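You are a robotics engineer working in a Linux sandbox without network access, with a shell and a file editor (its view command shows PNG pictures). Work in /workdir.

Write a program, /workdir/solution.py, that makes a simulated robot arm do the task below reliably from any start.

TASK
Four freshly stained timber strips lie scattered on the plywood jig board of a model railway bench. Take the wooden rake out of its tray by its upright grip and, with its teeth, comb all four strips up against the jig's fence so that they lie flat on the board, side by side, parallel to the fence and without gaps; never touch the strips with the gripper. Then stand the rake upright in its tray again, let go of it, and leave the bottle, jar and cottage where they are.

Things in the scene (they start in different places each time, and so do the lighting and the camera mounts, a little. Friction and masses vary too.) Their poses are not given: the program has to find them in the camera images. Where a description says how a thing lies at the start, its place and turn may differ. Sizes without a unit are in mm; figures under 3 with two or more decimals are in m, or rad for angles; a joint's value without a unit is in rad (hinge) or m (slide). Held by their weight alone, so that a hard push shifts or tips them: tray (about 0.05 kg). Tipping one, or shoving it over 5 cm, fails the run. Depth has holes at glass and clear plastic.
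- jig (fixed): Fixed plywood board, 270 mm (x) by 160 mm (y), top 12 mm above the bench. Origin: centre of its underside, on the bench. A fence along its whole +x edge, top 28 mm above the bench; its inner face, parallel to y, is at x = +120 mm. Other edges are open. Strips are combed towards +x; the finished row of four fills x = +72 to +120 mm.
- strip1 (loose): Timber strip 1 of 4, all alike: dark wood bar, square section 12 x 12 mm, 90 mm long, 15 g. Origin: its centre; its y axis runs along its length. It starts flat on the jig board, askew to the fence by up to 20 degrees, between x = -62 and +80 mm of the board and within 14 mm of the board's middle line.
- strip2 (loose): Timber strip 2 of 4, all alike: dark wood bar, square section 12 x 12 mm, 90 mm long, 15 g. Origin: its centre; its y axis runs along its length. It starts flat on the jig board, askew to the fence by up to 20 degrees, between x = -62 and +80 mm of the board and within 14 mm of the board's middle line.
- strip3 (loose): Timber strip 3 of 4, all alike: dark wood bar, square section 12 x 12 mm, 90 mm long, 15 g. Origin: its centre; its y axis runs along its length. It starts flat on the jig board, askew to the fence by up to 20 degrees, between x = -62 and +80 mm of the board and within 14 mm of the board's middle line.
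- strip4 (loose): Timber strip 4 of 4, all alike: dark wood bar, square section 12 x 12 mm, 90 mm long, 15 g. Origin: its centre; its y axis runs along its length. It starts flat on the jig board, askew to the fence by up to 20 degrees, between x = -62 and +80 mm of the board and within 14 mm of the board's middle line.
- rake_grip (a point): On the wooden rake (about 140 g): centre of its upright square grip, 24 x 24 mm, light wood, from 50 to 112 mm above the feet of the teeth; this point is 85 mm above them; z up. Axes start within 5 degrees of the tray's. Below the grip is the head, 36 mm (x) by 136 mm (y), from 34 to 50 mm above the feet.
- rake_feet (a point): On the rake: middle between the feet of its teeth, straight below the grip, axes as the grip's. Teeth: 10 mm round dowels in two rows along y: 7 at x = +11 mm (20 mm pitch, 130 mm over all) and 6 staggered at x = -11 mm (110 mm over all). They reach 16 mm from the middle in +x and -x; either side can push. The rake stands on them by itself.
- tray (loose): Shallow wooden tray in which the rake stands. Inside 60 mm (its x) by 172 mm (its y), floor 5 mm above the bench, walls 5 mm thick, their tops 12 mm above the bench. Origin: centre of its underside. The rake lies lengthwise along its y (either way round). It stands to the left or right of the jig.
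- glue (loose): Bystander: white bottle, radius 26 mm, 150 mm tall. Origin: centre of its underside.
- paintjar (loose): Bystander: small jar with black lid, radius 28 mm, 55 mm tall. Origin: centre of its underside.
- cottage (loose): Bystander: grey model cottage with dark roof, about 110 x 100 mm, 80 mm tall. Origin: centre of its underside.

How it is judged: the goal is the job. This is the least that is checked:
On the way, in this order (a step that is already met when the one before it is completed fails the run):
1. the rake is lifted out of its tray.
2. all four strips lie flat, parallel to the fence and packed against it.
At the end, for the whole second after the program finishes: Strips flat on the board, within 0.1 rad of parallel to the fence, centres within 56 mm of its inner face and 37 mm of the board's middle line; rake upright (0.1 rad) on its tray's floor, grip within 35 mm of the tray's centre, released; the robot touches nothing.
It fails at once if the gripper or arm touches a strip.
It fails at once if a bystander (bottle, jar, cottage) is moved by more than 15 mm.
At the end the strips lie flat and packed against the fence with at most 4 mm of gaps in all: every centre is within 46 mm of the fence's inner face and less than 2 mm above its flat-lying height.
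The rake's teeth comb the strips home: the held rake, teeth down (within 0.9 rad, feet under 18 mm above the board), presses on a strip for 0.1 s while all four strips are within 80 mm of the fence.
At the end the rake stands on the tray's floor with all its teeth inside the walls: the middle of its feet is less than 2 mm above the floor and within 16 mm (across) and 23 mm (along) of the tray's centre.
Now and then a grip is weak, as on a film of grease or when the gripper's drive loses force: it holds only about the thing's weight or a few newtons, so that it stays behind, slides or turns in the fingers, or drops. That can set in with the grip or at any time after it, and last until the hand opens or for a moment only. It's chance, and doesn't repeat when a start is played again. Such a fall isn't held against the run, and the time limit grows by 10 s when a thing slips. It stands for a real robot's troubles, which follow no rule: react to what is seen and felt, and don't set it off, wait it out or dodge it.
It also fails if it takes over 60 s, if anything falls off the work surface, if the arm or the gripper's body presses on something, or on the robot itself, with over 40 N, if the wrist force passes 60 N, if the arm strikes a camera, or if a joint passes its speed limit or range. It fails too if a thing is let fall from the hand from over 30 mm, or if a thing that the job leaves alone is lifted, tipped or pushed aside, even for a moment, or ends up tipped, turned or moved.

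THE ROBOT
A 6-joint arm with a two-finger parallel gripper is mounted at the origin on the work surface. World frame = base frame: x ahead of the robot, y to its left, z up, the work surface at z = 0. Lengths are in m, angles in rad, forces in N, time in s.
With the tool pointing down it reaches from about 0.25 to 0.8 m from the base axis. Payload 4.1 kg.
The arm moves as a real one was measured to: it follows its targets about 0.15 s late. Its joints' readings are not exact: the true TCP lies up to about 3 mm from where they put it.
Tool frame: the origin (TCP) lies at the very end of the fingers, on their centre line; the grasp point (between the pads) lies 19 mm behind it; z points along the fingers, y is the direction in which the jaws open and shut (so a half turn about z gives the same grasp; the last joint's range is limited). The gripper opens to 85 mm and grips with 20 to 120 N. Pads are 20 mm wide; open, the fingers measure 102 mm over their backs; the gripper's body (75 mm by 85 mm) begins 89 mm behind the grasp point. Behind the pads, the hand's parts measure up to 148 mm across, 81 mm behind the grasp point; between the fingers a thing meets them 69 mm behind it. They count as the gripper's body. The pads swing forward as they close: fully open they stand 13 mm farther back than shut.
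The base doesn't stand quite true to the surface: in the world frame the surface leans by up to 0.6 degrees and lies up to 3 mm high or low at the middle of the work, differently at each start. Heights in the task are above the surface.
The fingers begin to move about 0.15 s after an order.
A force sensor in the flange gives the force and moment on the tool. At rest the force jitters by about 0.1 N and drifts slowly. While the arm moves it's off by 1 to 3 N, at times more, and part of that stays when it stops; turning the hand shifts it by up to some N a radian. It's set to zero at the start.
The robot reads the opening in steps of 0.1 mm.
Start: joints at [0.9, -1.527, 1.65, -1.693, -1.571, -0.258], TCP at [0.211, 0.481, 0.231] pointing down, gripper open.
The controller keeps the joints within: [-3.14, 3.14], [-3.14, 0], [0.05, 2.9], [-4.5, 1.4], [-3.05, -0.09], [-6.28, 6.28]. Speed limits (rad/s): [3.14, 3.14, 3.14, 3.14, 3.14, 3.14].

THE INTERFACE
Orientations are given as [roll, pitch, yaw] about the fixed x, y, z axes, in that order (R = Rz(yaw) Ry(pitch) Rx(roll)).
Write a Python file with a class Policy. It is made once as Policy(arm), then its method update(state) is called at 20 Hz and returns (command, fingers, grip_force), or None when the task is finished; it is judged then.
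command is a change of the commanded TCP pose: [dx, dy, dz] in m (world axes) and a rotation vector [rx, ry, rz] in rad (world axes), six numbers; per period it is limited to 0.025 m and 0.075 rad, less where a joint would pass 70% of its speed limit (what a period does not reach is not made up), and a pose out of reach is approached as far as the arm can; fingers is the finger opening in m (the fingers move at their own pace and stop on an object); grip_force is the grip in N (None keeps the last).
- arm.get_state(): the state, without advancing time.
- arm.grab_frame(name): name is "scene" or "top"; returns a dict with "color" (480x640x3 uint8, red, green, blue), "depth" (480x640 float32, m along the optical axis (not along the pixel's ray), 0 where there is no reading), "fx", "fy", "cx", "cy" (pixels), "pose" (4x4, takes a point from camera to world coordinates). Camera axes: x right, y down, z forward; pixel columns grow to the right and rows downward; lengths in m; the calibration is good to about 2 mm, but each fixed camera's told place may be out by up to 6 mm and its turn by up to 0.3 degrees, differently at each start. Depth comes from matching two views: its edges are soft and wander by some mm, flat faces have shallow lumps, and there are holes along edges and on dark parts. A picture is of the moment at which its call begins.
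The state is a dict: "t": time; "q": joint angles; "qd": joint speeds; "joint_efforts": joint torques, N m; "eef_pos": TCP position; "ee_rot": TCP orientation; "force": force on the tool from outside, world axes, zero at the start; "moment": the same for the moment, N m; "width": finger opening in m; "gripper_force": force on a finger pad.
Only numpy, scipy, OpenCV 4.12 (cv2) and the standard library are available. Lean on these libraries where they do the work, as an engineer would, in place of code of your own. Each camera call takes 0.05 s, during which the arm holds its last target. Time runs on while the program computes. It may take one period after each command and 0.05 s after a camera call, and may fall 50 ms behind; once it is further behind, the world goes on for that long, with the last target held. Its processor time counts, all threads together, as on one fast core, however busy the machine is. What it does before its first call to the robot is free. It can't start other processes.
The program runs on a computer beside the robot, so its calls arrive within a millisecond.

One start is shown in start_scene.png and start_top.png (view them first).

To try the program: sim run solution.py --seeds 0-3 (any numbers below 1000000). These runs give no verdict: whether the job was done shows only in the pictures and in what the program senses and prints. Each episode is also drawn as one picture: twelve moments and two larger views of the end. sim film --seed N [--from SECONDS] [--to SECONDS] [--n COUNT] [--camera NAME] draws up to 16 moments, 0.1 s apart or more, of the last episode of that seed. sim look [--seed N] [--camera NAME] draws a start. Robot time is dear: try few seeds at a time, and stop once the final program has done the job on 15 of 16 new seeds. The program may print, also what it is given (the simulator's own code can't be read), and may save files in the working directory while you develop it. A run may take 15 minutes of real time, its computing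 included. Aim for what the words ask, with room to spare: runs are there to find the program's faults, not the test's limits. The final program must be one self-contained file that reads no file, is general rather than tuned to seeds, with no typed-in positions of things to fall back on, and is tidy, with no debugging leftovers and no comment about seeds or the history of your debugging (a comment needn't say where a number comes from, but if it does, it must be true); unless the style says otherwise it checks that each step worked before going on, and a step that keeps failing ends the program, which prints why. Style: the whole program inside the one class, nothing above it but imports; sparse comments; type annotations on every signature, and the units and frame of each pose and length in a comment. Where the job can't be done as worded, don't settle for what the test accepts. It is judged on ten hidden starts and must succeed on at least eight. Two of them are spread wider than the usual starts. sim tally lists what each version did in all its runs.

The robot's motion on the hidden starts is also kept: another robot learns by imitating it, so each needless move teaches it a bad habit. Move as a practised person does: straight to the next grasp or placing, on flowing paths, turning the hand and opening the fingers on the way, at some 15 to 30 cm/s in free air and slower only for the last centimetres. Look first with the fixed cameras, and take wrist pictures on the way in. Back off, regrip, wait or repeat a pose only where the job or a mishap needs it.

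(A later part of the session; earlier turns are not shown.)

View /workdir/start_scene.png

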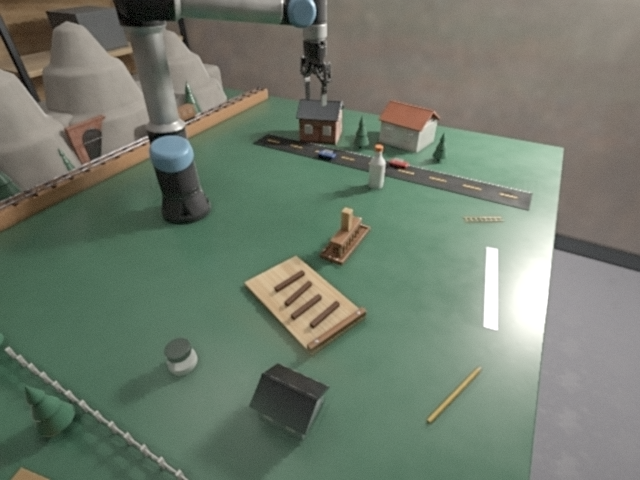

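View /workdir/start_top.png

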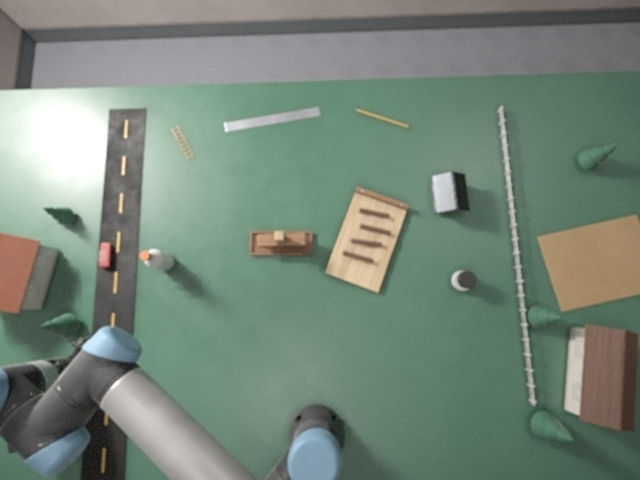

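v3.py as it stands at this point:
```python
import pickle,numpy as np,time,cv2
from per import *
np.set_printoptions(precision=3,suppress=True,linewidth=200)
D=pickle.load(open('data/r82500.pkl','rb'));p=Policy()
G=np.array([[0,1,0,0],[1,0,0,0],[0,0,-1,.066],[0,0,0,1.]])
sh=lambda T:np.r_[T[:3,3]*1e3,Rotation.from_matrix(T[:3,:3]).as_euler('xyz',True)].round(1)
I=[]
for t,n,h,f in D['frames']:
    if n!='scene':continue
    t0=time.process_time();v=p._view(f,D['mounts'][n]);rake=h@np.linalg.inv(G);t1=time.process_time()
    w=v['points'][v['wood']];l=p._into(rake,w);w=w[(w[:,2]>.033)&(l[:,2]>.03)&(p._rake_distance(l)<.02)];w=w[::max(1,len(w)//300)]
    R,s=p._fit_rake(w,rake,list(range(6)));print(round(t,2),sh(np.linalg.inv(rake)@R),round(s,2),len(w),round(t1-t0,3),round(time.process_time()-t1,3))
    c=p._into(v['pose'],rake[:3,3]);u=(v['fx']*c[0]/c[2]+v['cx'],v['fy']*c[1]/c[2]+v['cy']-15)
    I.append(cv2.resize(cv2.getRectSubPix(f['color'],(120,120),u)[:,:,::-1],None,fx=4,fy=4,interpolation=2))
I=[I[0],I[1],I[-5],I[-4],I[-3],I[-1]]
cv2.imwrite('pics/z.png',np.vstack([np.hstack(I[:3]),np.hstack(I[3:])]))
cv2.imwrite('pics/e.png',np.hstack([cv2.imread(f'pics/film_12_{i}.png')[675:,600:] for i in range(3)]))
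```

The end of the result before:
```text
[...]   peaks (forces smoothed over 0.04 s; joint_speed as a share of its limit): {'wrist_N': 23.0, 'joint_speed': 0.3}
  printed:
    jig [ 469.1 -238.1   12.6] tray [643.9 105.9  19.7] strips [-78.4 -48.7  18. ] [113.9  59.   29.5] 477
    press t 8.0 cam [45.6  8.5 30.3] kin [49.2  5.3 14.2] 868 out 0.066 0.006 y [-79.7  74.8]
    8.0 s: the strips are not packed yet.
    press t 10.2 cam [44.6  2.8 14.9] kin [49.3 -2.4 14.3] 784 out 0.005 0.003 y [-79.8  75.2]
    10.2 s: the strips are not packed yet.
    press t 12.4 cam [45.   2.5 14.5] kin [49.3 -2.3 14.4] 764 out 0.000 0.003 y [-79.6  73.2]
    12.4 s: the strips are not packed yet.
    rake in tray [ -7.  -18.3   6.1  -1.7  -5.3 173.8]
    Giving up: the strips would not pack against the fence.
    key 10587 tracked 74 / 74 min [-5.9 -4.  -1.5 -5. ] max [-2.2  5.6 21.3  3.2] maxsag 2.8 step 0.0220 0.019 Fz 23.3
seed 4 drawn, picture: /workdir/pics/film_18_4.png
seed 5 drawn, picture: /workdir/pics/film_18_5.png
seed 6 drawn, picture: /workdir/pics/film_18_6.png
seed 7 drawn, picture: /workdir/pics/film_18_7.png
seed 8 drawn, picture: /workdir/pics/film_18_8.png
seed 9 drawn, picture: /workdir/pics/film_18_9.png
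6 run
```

```bash
cd /workdir; cat > lg.py <<'E'
import pickle,numpy as np,sys
D=pickle.load(open(f'data/r{sys.argv[1]}.pkl','rb'));a,b=map(float,sys.argv[2:4]);np.set_printoptions(precision=1,suppress=True)
tr={round(r[0],2):r[1:6] for r in D['tr']}
for r in D['log']:
    if a<=r[0]<=b: print('%5.2f p %4.0f %4.0f %5.1f F %5.1f %5.1f %5.1f M %5.2f %5.2f %5.2f w %4.1f g %3.0f'%(r[0],*r[1:4]*1e3,*r[4:10],r[10]*1e3,r[11]),tr.get(round(r[0],2),''))
E
cat > crop.py <<'E'
import pickle,numpy as np,sys,cv2
I=[]
for k in sys.argv[1:]:
    D=pickle.load(open(f'data/r{k}.pkl','rb'))
    for t,tag,f in D['fr']:
        c=(D['tray'] if tag=='endscene' else D['jig'])[:3,3]+[0,0,.03]
        if tag=='find':continue
        c=(c-f['pose'][:3,3])@f['pose'][:3,:3];u=(f['fx']*c[0]/c[2]+f['cx'],f['fy']*c[1]/c[2]+f['cy']);n=int(.3*f['fx']/c[2])
        im=cv2.resize(cv2.getRectSubPix(f['color'],(n,n),u)[:,:,::-1],(320,320),interpolation=2);cv2.putText(im,f'{k} {tag} {t:.1f}',(4,14),0,.5,(0,255,255));I.append(im)
while len(I)%6:I.append(I[0]*0)
cv2.imwrite('pics/z.png',np.vstack([np.hstack(I[i:i+6]) for i in range(0,len(I),6)]))
E
python3 lg.py 10587 3 8.3; echo; python3 lg.py 14372 10.8 12.8; python3 crop.py 10587 14372 69105 1601
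```

View /workdir/pics/z.png

```text
 3.00 p  645  109  77.6 F  -0.2   1.9  -1.0 M -0.02 -0.01 -0.02 w 60.0 g   0 
 3.05 p  645  109  72.4 F  -0.4   1.2  -0.5 M -0.01 -0.01 -0.02 w 60.0 g   0 
 3.10 p  645  109  69.1 F  -0.5   2.2  -0.7 M -0.01 -0.00 -0.01 w 60.0 g   0 
 3.15 p  645  109  67.2 F  -0.4   2.3  -0.7 M -0.02 -0.01 -0.02 w 54.1 g   0 
 3.20 p  645  109  66.2 F   0.3   2.1  -0.3 M -0.02 -0.01 -0.02 w 46.6 g   0 
 3.25 p  645  109  65.7 F  -0.1   2.2  -0.2 M -0.02 -0.00 -0.02 w 39.0 g   0 
 3.30 p  645  109  65.5 F  -1.1   1.9   0.7 M -0.12  0.31 -0.01 w 31.6 g   0 
 3.35 p  645  109  65.3 F  -0.7   1.4   0.2 M -0.03 -0.17 -0.00 w 24.1 g   2 
 3.40 p  645  109  65.4 F   0.1   1.8   0.8 M  0.03 -0.08 -0.02 w 23.3 g  29 
 3.45 p  645  109  65.4 F  -0.1   2.0   2.0 M  0.03 -0.04 -0.02 w 23.3 g  29 [ 1.  -4.1  3.  -0.5  1.2]
 3.55 p  645  109  65.4 F   0.0   1.8   1.4 M  0.04 -0.06 -0.02 w 23.3 g  29 [ 1.  -3.7  2.2  0.1  0.5]
 3.65 p  645  109  65.9 F  -0.1   2.3  -2.2 M -0.02 -0.03 -0.02 w 23.3 g  29 [ 1.  -2.7  3.8 -0.7  1.2]
 3.75 p  645  109  70.8 F  -0.4   1.6  -2.9 M -0.01 -0.07 -0.02 w 23.3 g  29 [ 1.  -4.7  5.4  1.5  2.4]
 3.85 p  645  109  82.3 F  -0.3   1.4  -1.8 M  0.00 -0.08 -0.01 w 23.3 g  29 [ 1.  -4.9  3.7 -0.2  1.4]
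 3.95 p  645  109  97.6 F  -0.0   1.9  -1.4 M  0.00 -0.08 -0.03 w 23.3 g  29 [ 1.  -4.9  0.6 21.3 -0.9]
 4.05 p  645  108 110.4 F   0.3   2.7  -1.1 M  0.08 -0.10 -0.02 w 23.3 g  29 [ 1.  -4.3  3.9 14.6  1.4]
 4.15 p  642  105 116.8 F   0.8   3.4  -1.3 M  0.13 -0.14 -0.02 w 23.3 g  29 [ 1.  -4.7  1.6 -1.5 -0.6]
 4.25 p  635   96 118.6 F   0.9   2.6  -1.6 M  0.09 -0.11 -0.02 w 23.3 g  29 [ 1.  -3.9  2.9 -1.5  0. ]
 4.35 p  624   82 118.5 F   0.5   2.9  -1.6 M  0.01 -0.06 -0.01 w 23.3 g  29 [ 1.  -3.5  4.1  0.   1.2]
 4.45 p  612   65 117.8 F   0.8   2.6  -2.1 M -0.01 -0.02 -0.02 w 23.3 g  29 [ 1.  -4.8 -0.4 -0.9 -0.7]
 4.55 p  599   48 117.0 F   0.4   2.4  -1.1 M -0.02 -0.02 -0.02 w 23.3 g  29 [ 1.  -4.1  1.7  1.2 -0.1]
 4.65 p  585   31 116.2 F   0.4   2.5  -1.9 M -0.01 -0.02 -0.02 w 23.3 g  29 [ 1.  -3.9  3.   1.4  1.4]
 4.75 p  572   14 115.3 F   0.5   1.8  -2.1 M -0.01 -0.01 -0.02 w 23.3 g  29 [ 1.  -3.3  5.4  1.7  2.3]
 4.85 p  558   -4 114.4 F   0.1   2.2  -2.1 M -0.01 -0.01 -0.01 w 23.3 g  29 [ 1.  -3.1  5.6 17.9  2.6]
 4.95 p  545  -21 113.5 F  -0.1   2.3  -1.6 M -0.00 -0.01 -0.01 w 23.3 g  29 [ 1.  -3.8  2.9 19.4 -0.8]
 5.05 p  531  -39 112.6 F   0.2   1.9  -2.7 M  0.01 -0.01 -0.03 w 23.3 g  29 [ 1.  -3.5  2.3  0.4  0.9]
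 5.15 p  518  -56 111.7 F  -0.2   2.0  -1.5 M  0.02 -0.01 -0.02 w 23.3 g  29 [ 1.  -2.5  3.1  1.5  1.6]
 5.25 p  504  -73 110.7 F   0.2   1.6  -1.8 M  0.02 -0.01 -0.03 w 23.3 g  29 [ 1.  -2.2  2.5  0.1  0.3]
 5.35 p  491  -91 109.8 F   0.5   2.7  -2.3 M  0.02 -0.01 -0.02 w 23.3 g  29 [ 1.  -2.3  4.  17.8  1.3]
 5.45 p  477 -108 108.9 F   0.8   2.8  -2.2 M  0.02 -0.01 -0.01 w 23.3 g  29 [ 1.  -2.5  4.4  1.2  1.4]
 5.55 p  464 -125 108.0 F   0.9   2.5  -1.2 M  0.02 -0.01 -0.02 w 23.3 g  29 [ 1.  -3.3  1.3 -0.3  0.5]
 5.65 p  450 -143 107.1 F  -0.3   1.9  -2.0 M  0.02  0.00 -0.01 w 23.3 g  29 [ 1.  -4.1  3.3 -0.8  0.5]
 5.75 p  437 -160 106.2 F   0.3   1.7  -1.6 M  0.03 -0.02 -0.02 w 23.3 g  29 [ 1.  -3.7  2.7  0.2  0. ]
 5.85 p  424 -177 105.3 F   0.1   3.2  -2.8 M  0.03 -0.01 -0.03 w 23.3 g  29 [ 1.  -2.7  3.8  1.7  1. ]
 5.95 p  410 -195 104.4 F  -0.0   2.4  -1.3 M  0.02 -0.01 -0.02 w 23.3 g  29 [ 1.  -3.9  4.2  0.9  1.8]
 6.05 p  397 -212 103.5 F   1.1   2.4  -2.3 M  0.00  0.01 -0.01 w 23.3 g  29 [ 1.  -3.8  3.8 -0.2  1. ]
 6.15 p  384 -229 102.6 F  -0.2   1.2  -2.1 M -0.07  0.07 -0.01 w 23.3 g  29 [ 1.  -4.3  2.   0.   0.6]
 6.25 p  373 -243 100.7 F  -0.7   1.4  -1.3 M -0.13  0.14 -0.02 w 23.3 g  29 [ 1.  -3.6  1.9  0.6  0. ]
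 6.35 p  366 -252  94.6 F  -1.0   1.3  -1.6 M -0.09  0.14 -0.02 w 23.3 g  29 
 6.40 p  364 -254  90.3 F  -0.7   1.1  -1.2 M -0.14  0.05 -0.02 w 23.3 g  29 
 6.45 p  363 -255  85.5 F  -0.6   1.3  -2.4 M -0.07  0.08 -0.01 w 23.3 g  29 
 6.50 p  363 -256  81.7 F   0.2   2.1  -1.9 M -0.06  0.12 -0.02 w 23.3 g  29 
 6.55 p  364 -256  79.5 F  -1.0   1.8  -1.9 M -0.05  0.15 -0.03 w 23.3 g  29 
 6.60 p  366 -255  78.3 F  -1.6   1.5  -2.1 M -0.05  0.16 -0.01 w 23.3 g  29 
 6.65 p  370 -255  77.7 F  -1.6   2.2  -1.9 M -0.04  0.12 -0.03 w 23.3 g  29 
 6.70 p  375 -254  77.4 F  -0.6   1.2  -2.2 M -0.02  0.07 -0.02 w 23.3 g  29 
 6.75 p  382 -252  77.3 F  -0.6   1.4  -2.7 M -0.02  0.05 -0.02 w 23.3 g  29 
 6.80 p  389 -251  77.2 F  -1.2   1.1  -2.2 M -0.06  0.11 -0.02 w 23.3 g  29 
 6.85 p  396 -249  77.1 F  -0.6   1.4  -1.8 M -0.02  0.03 -0.02 w 23.3 g  29 
 6.90 p  403 -248  77.0 F  -0.2   1.7  -1.7 M -0.01  0.03 -0.02 w 23.3 g  29 
 6.95 p  410 -246  77.0 F  -1.1   1.2  -1.5 M -0.04  0.14 -0.03 w 23.3 g  29 
 7.00 p  417 -244  76.9 F  -1.7   1.5  -1.5 M -0.02  0.03 -0.03 w 23.3 g  29 
 7.05 p  425 -243  76.9 F  -0.4   1.8  -1.8 M -0.02  0.03 -0.02 w 23.3 g  29 
 7.10 p  432 -241  76.8 F  -0.5   0.9  -2.4 M -0.02  0.05 -0.02 w 23.3 g  29 
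 7.15 p  439 -240  76.8 F  -0.3   0.6  -2.2 M -0.01  0.04 -0.03 w 23.3 g  29 
 7.20 p  447 -238  76.8 F  -0.2   1.0  -2.3 M -0.03  0.04 -0.03 w 23.3 g  29 
 7.25 p  454 -236  76.7 F  -1.1   1.2  -2.6 M -0.02  0.05 -0.03 w 23.3 g  29 
 7.30 p  461 -235  76.7 F  -0.9   1.0  -1.7 M -0.02  0.06 -0.02 w 23.3 g  29 
 7.35 p  468 -233  76.6 F  -0.8   1.2  -1.5 M -0.02  0.07 -0.02 w 23.3 g  29 
 7.40 p  476 -231  76.6 F  -0.8   1.1  -1.5 M -0.02  0.07 -0.03 w 23.3 g  29 
 7.45 p  483 -230  76.6 F  -0.9   1.4  -1.0 M -0.03  0.06 -0.03 w 23.3 g  29 
 7.50 p  490 -228  76.5 F  -0.8   0.8  -2.2 M -0.02  0.03 -0.02 w 23.3 g  29 
 7.55 p  497 -227  76.5 F  -0.6   1.8  -1.8 M -0.01 -0.01 -0.03 w 23.3 g  29 
 7.60 p  503 -225  76.4 F  -0.5   1.7  -1.9 M -0.00 -0.05 -0.01 w 23.3 g  29 
 7.65 p  508 -224  76.3 F  -0.2   1.3  -1.6 M -0.00 -0.06 -0.02 w 23.3 g  29 
 7.70 p  512 -223  76.3 F  -0.2   1.6  -1.6 M -0.00 -0.04 -0.02 w 23.3 g  29 
 7.75 p  514 -223  76.3 F  -0.6   1.6  -1.5 M -0.02  0.00 -0.02 w 23.3 g  29 
 7.80 p  515 -222  76.1 F  -9.4   0.4   0.3 M -0.45  3.16  0.03 w 23.3 g  29 
 7.85 p  516 -222  75.9 F -12.4  -0.6  -0.4 M -0.77  4.39  0.12 w 23.3 g  28 
 7.90 p  516 -222  75.7 F -15.1  -1.0  -0.7 M -0.96  5.28  0.16 w 23.2 g  28 
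 7.95 p  517 -222  75.6 F -16.6  -1.7   0.3 M -1.11  5.84  0.17 w 23.2 g  28 [ 1.  -3.7  3.2 16.1  1.7]
 8.05 p  517 -222  75.5 F -17.0  -2.1  -0.9 M -1.23  6.03  0.18 w 23.2 g  28 
 8.10 p  517 -222  75.5 F -16.8  -2.1  -0.8 M -1.22  5.84  0.19 w 23.2 g  28 
 8.15 p  516 -222  75.5 F -13.1  -1.4  -1.9 M -1.14  4.60  0.17 w 23.2 g  28 [ 1.  -4.4  4.7  0.6  2.4]
 8.25 p  515 -222  76.0 F   0.5   1.5  -1.5 M  0.03 -0.11 -0.01 w 23.2 g  29 [ 1.  -4.2  3.8  0.8  1.8]

10.88 p  646  -85 101.2 F  -1.2  -0.5  -1.4 M -0.08  0.04 -0.02 w 23.3 g  30 [1.  0.2 2.4 1.5 1.8]
10.97 p  646 -107 101.2 F  -1.7  -0.6  -1.3 M -0.10  0.05 -0.02 w 23.3 g  30 [1.  1.6 2.1 0.6 1.8]
11.07 p  646 -128 101.2 F  -1.9  -0.1  -0.9 M -0.17  0.05  0.00 w 23.3 g  30 [1.  0.9 0.9 0.4 0.6]
11.18 p  646 -146 100.1 F  -0.8  -1.4  -0.6 M -0.22  0.07 -0.02 w 23.3 g  30 [1.  2.1 1.7 0.4 1.1]
11.28 p  645 -156  94.5 F  -2.1  -1.0  -0.7 M -0.16  0.07 -0.03 w 23.3 g  30 
11.32 p  645 -159  90.0 F  -1.1  -0.1   0.4 M -0.14 -0.01 -0.02 w 23.3 g  30 
11.38 p  645 -161  84.0 F  -1.4  -0.0  -1.8 M -0.07  0.01 -0.02 w 23.3 g  30 
11.43 p  645 -162  78.3 F  -1.9   0.4  -2.1 M -0.04  0.03 -0.01 w 23.3 g  30 
11.47 p  645 -162  73.9 F  -1.6   0.3  -1.4 M -0.02  0.02 -0.02 w 23.3 g  30 
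11.53 p  645 -162  71.0 F  -1.0   0.4  -1.7 M -0.01  0.02 -0.02 w 23.3 g  30 
11.57 p  645 -162  69.2 F  -0.9  -0.2  -1.7 M -0.02  0.02 -0.03 w 23.3 g  30 
11.62 p  645 -162  67.9 F  -1.1   0.2  -1.2 M -0.01  0.03 -0.03 w 23.3 g  30 
11.68 p  645 -163  67.6 F  -3.7   1.1  16.0 M  0.39  0.95 -0.04 w 23.3 g  32 
11.72 p  646 -163  67.5 F  -4.7   2.0  19.4 M  0.55  1.30 -0.03 w 23.3 g  32 
11.78 p  646 -163  67.5 F  -5.0   1.9  20.5 M  0.57  1.40 -0.04 w 23.3 g  32 
11.82 p  646 -163  67.5 F  -5.2   2.1  21.3 M  0.61  1.51 -0.04 w 23.3 g  32 
11.88 p  645 -163  66.5 F  -1.4   0.3   0.2 M  0.00  0.07 -0.04 w 29.2 g   0 
11.93 p  645 -162  65.7 F  -1.1  -0.0   0.4 M -0.02  0.04 -0.03 w 36.7 g   0 
11.97 p  645 -162  65.5 F  -1.5   0.4   0.6 M -0.01  0.02 -0.02 w 44.1 g   0 
12.03 p  645 -162  65.5 F  -1.4   0.4   0.4 M -0.01  0.02 -0.03 w 51.7 g   0 
12.07 p  645 -162  65.7 F  -1.5   0.1   0.2 M -0.01  0.01 -0.04 w 58.8 g   0 
12.12 p  645 -162  66.7 F  -1.4   0.1  -0.2 M -0.01  0.04 -0.04 w 60.0 g   0 
12.18 p  645 -162  68.9 F  -1.0   0.2  -0.7 M  0.01  0.03 -0.03 w 60.0 g   0 
12.22 p  645 -162  72.8 F  -1.2   0.4  -0.8 M  0.00  0.03 -0.03 w 60.0 g   0 
12.28 p  645 -162  78.5 F  -1.0  -0.3  -1.0 M -0.00  0.03 -0.03 w 60.0 g   0 
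12.32 p  645 -162  86.0 F  -0.5  -0.1  -0.6 M -0.00  0.03 -0.03 w 60.0 g   0 
12.38 p  645 -162  94.6 F  -0.8   0.5  -0.6 M  0.00  0.05 -0.03 w 60.0 g   0 
12.43 p  645 -162 103.8 F  -1.6   0.5  -0.1 M  0.01  0.03 -0.00 w 60.0 g   0 
12.47 p  646 -163 113.2 F  -1.3   0.5  -0.3 M  0.01  0.04 -0.03 w 60.0 g   0 
12.53 p  646 -163 122.1 F  -0.8   0.7   0.0 M -0.00  0.03 -0.03 w 60.0 g   0 
12.57 p  646 -163 129.8 F  -1.4   0.1   0.6 M  0.01  0.04 -0.03 w 60.0 g   0 
12.62 p  646 -163 135.9 F  -0.7  -0.3   0.4 M  0.01  0.06 -0.04 w 60.0 g   0 
12.68 p  646 -163 140.1 F  -1.6   0.4   0.8 M  0.01  0.06 -0.02 w 60.0 g   0
```

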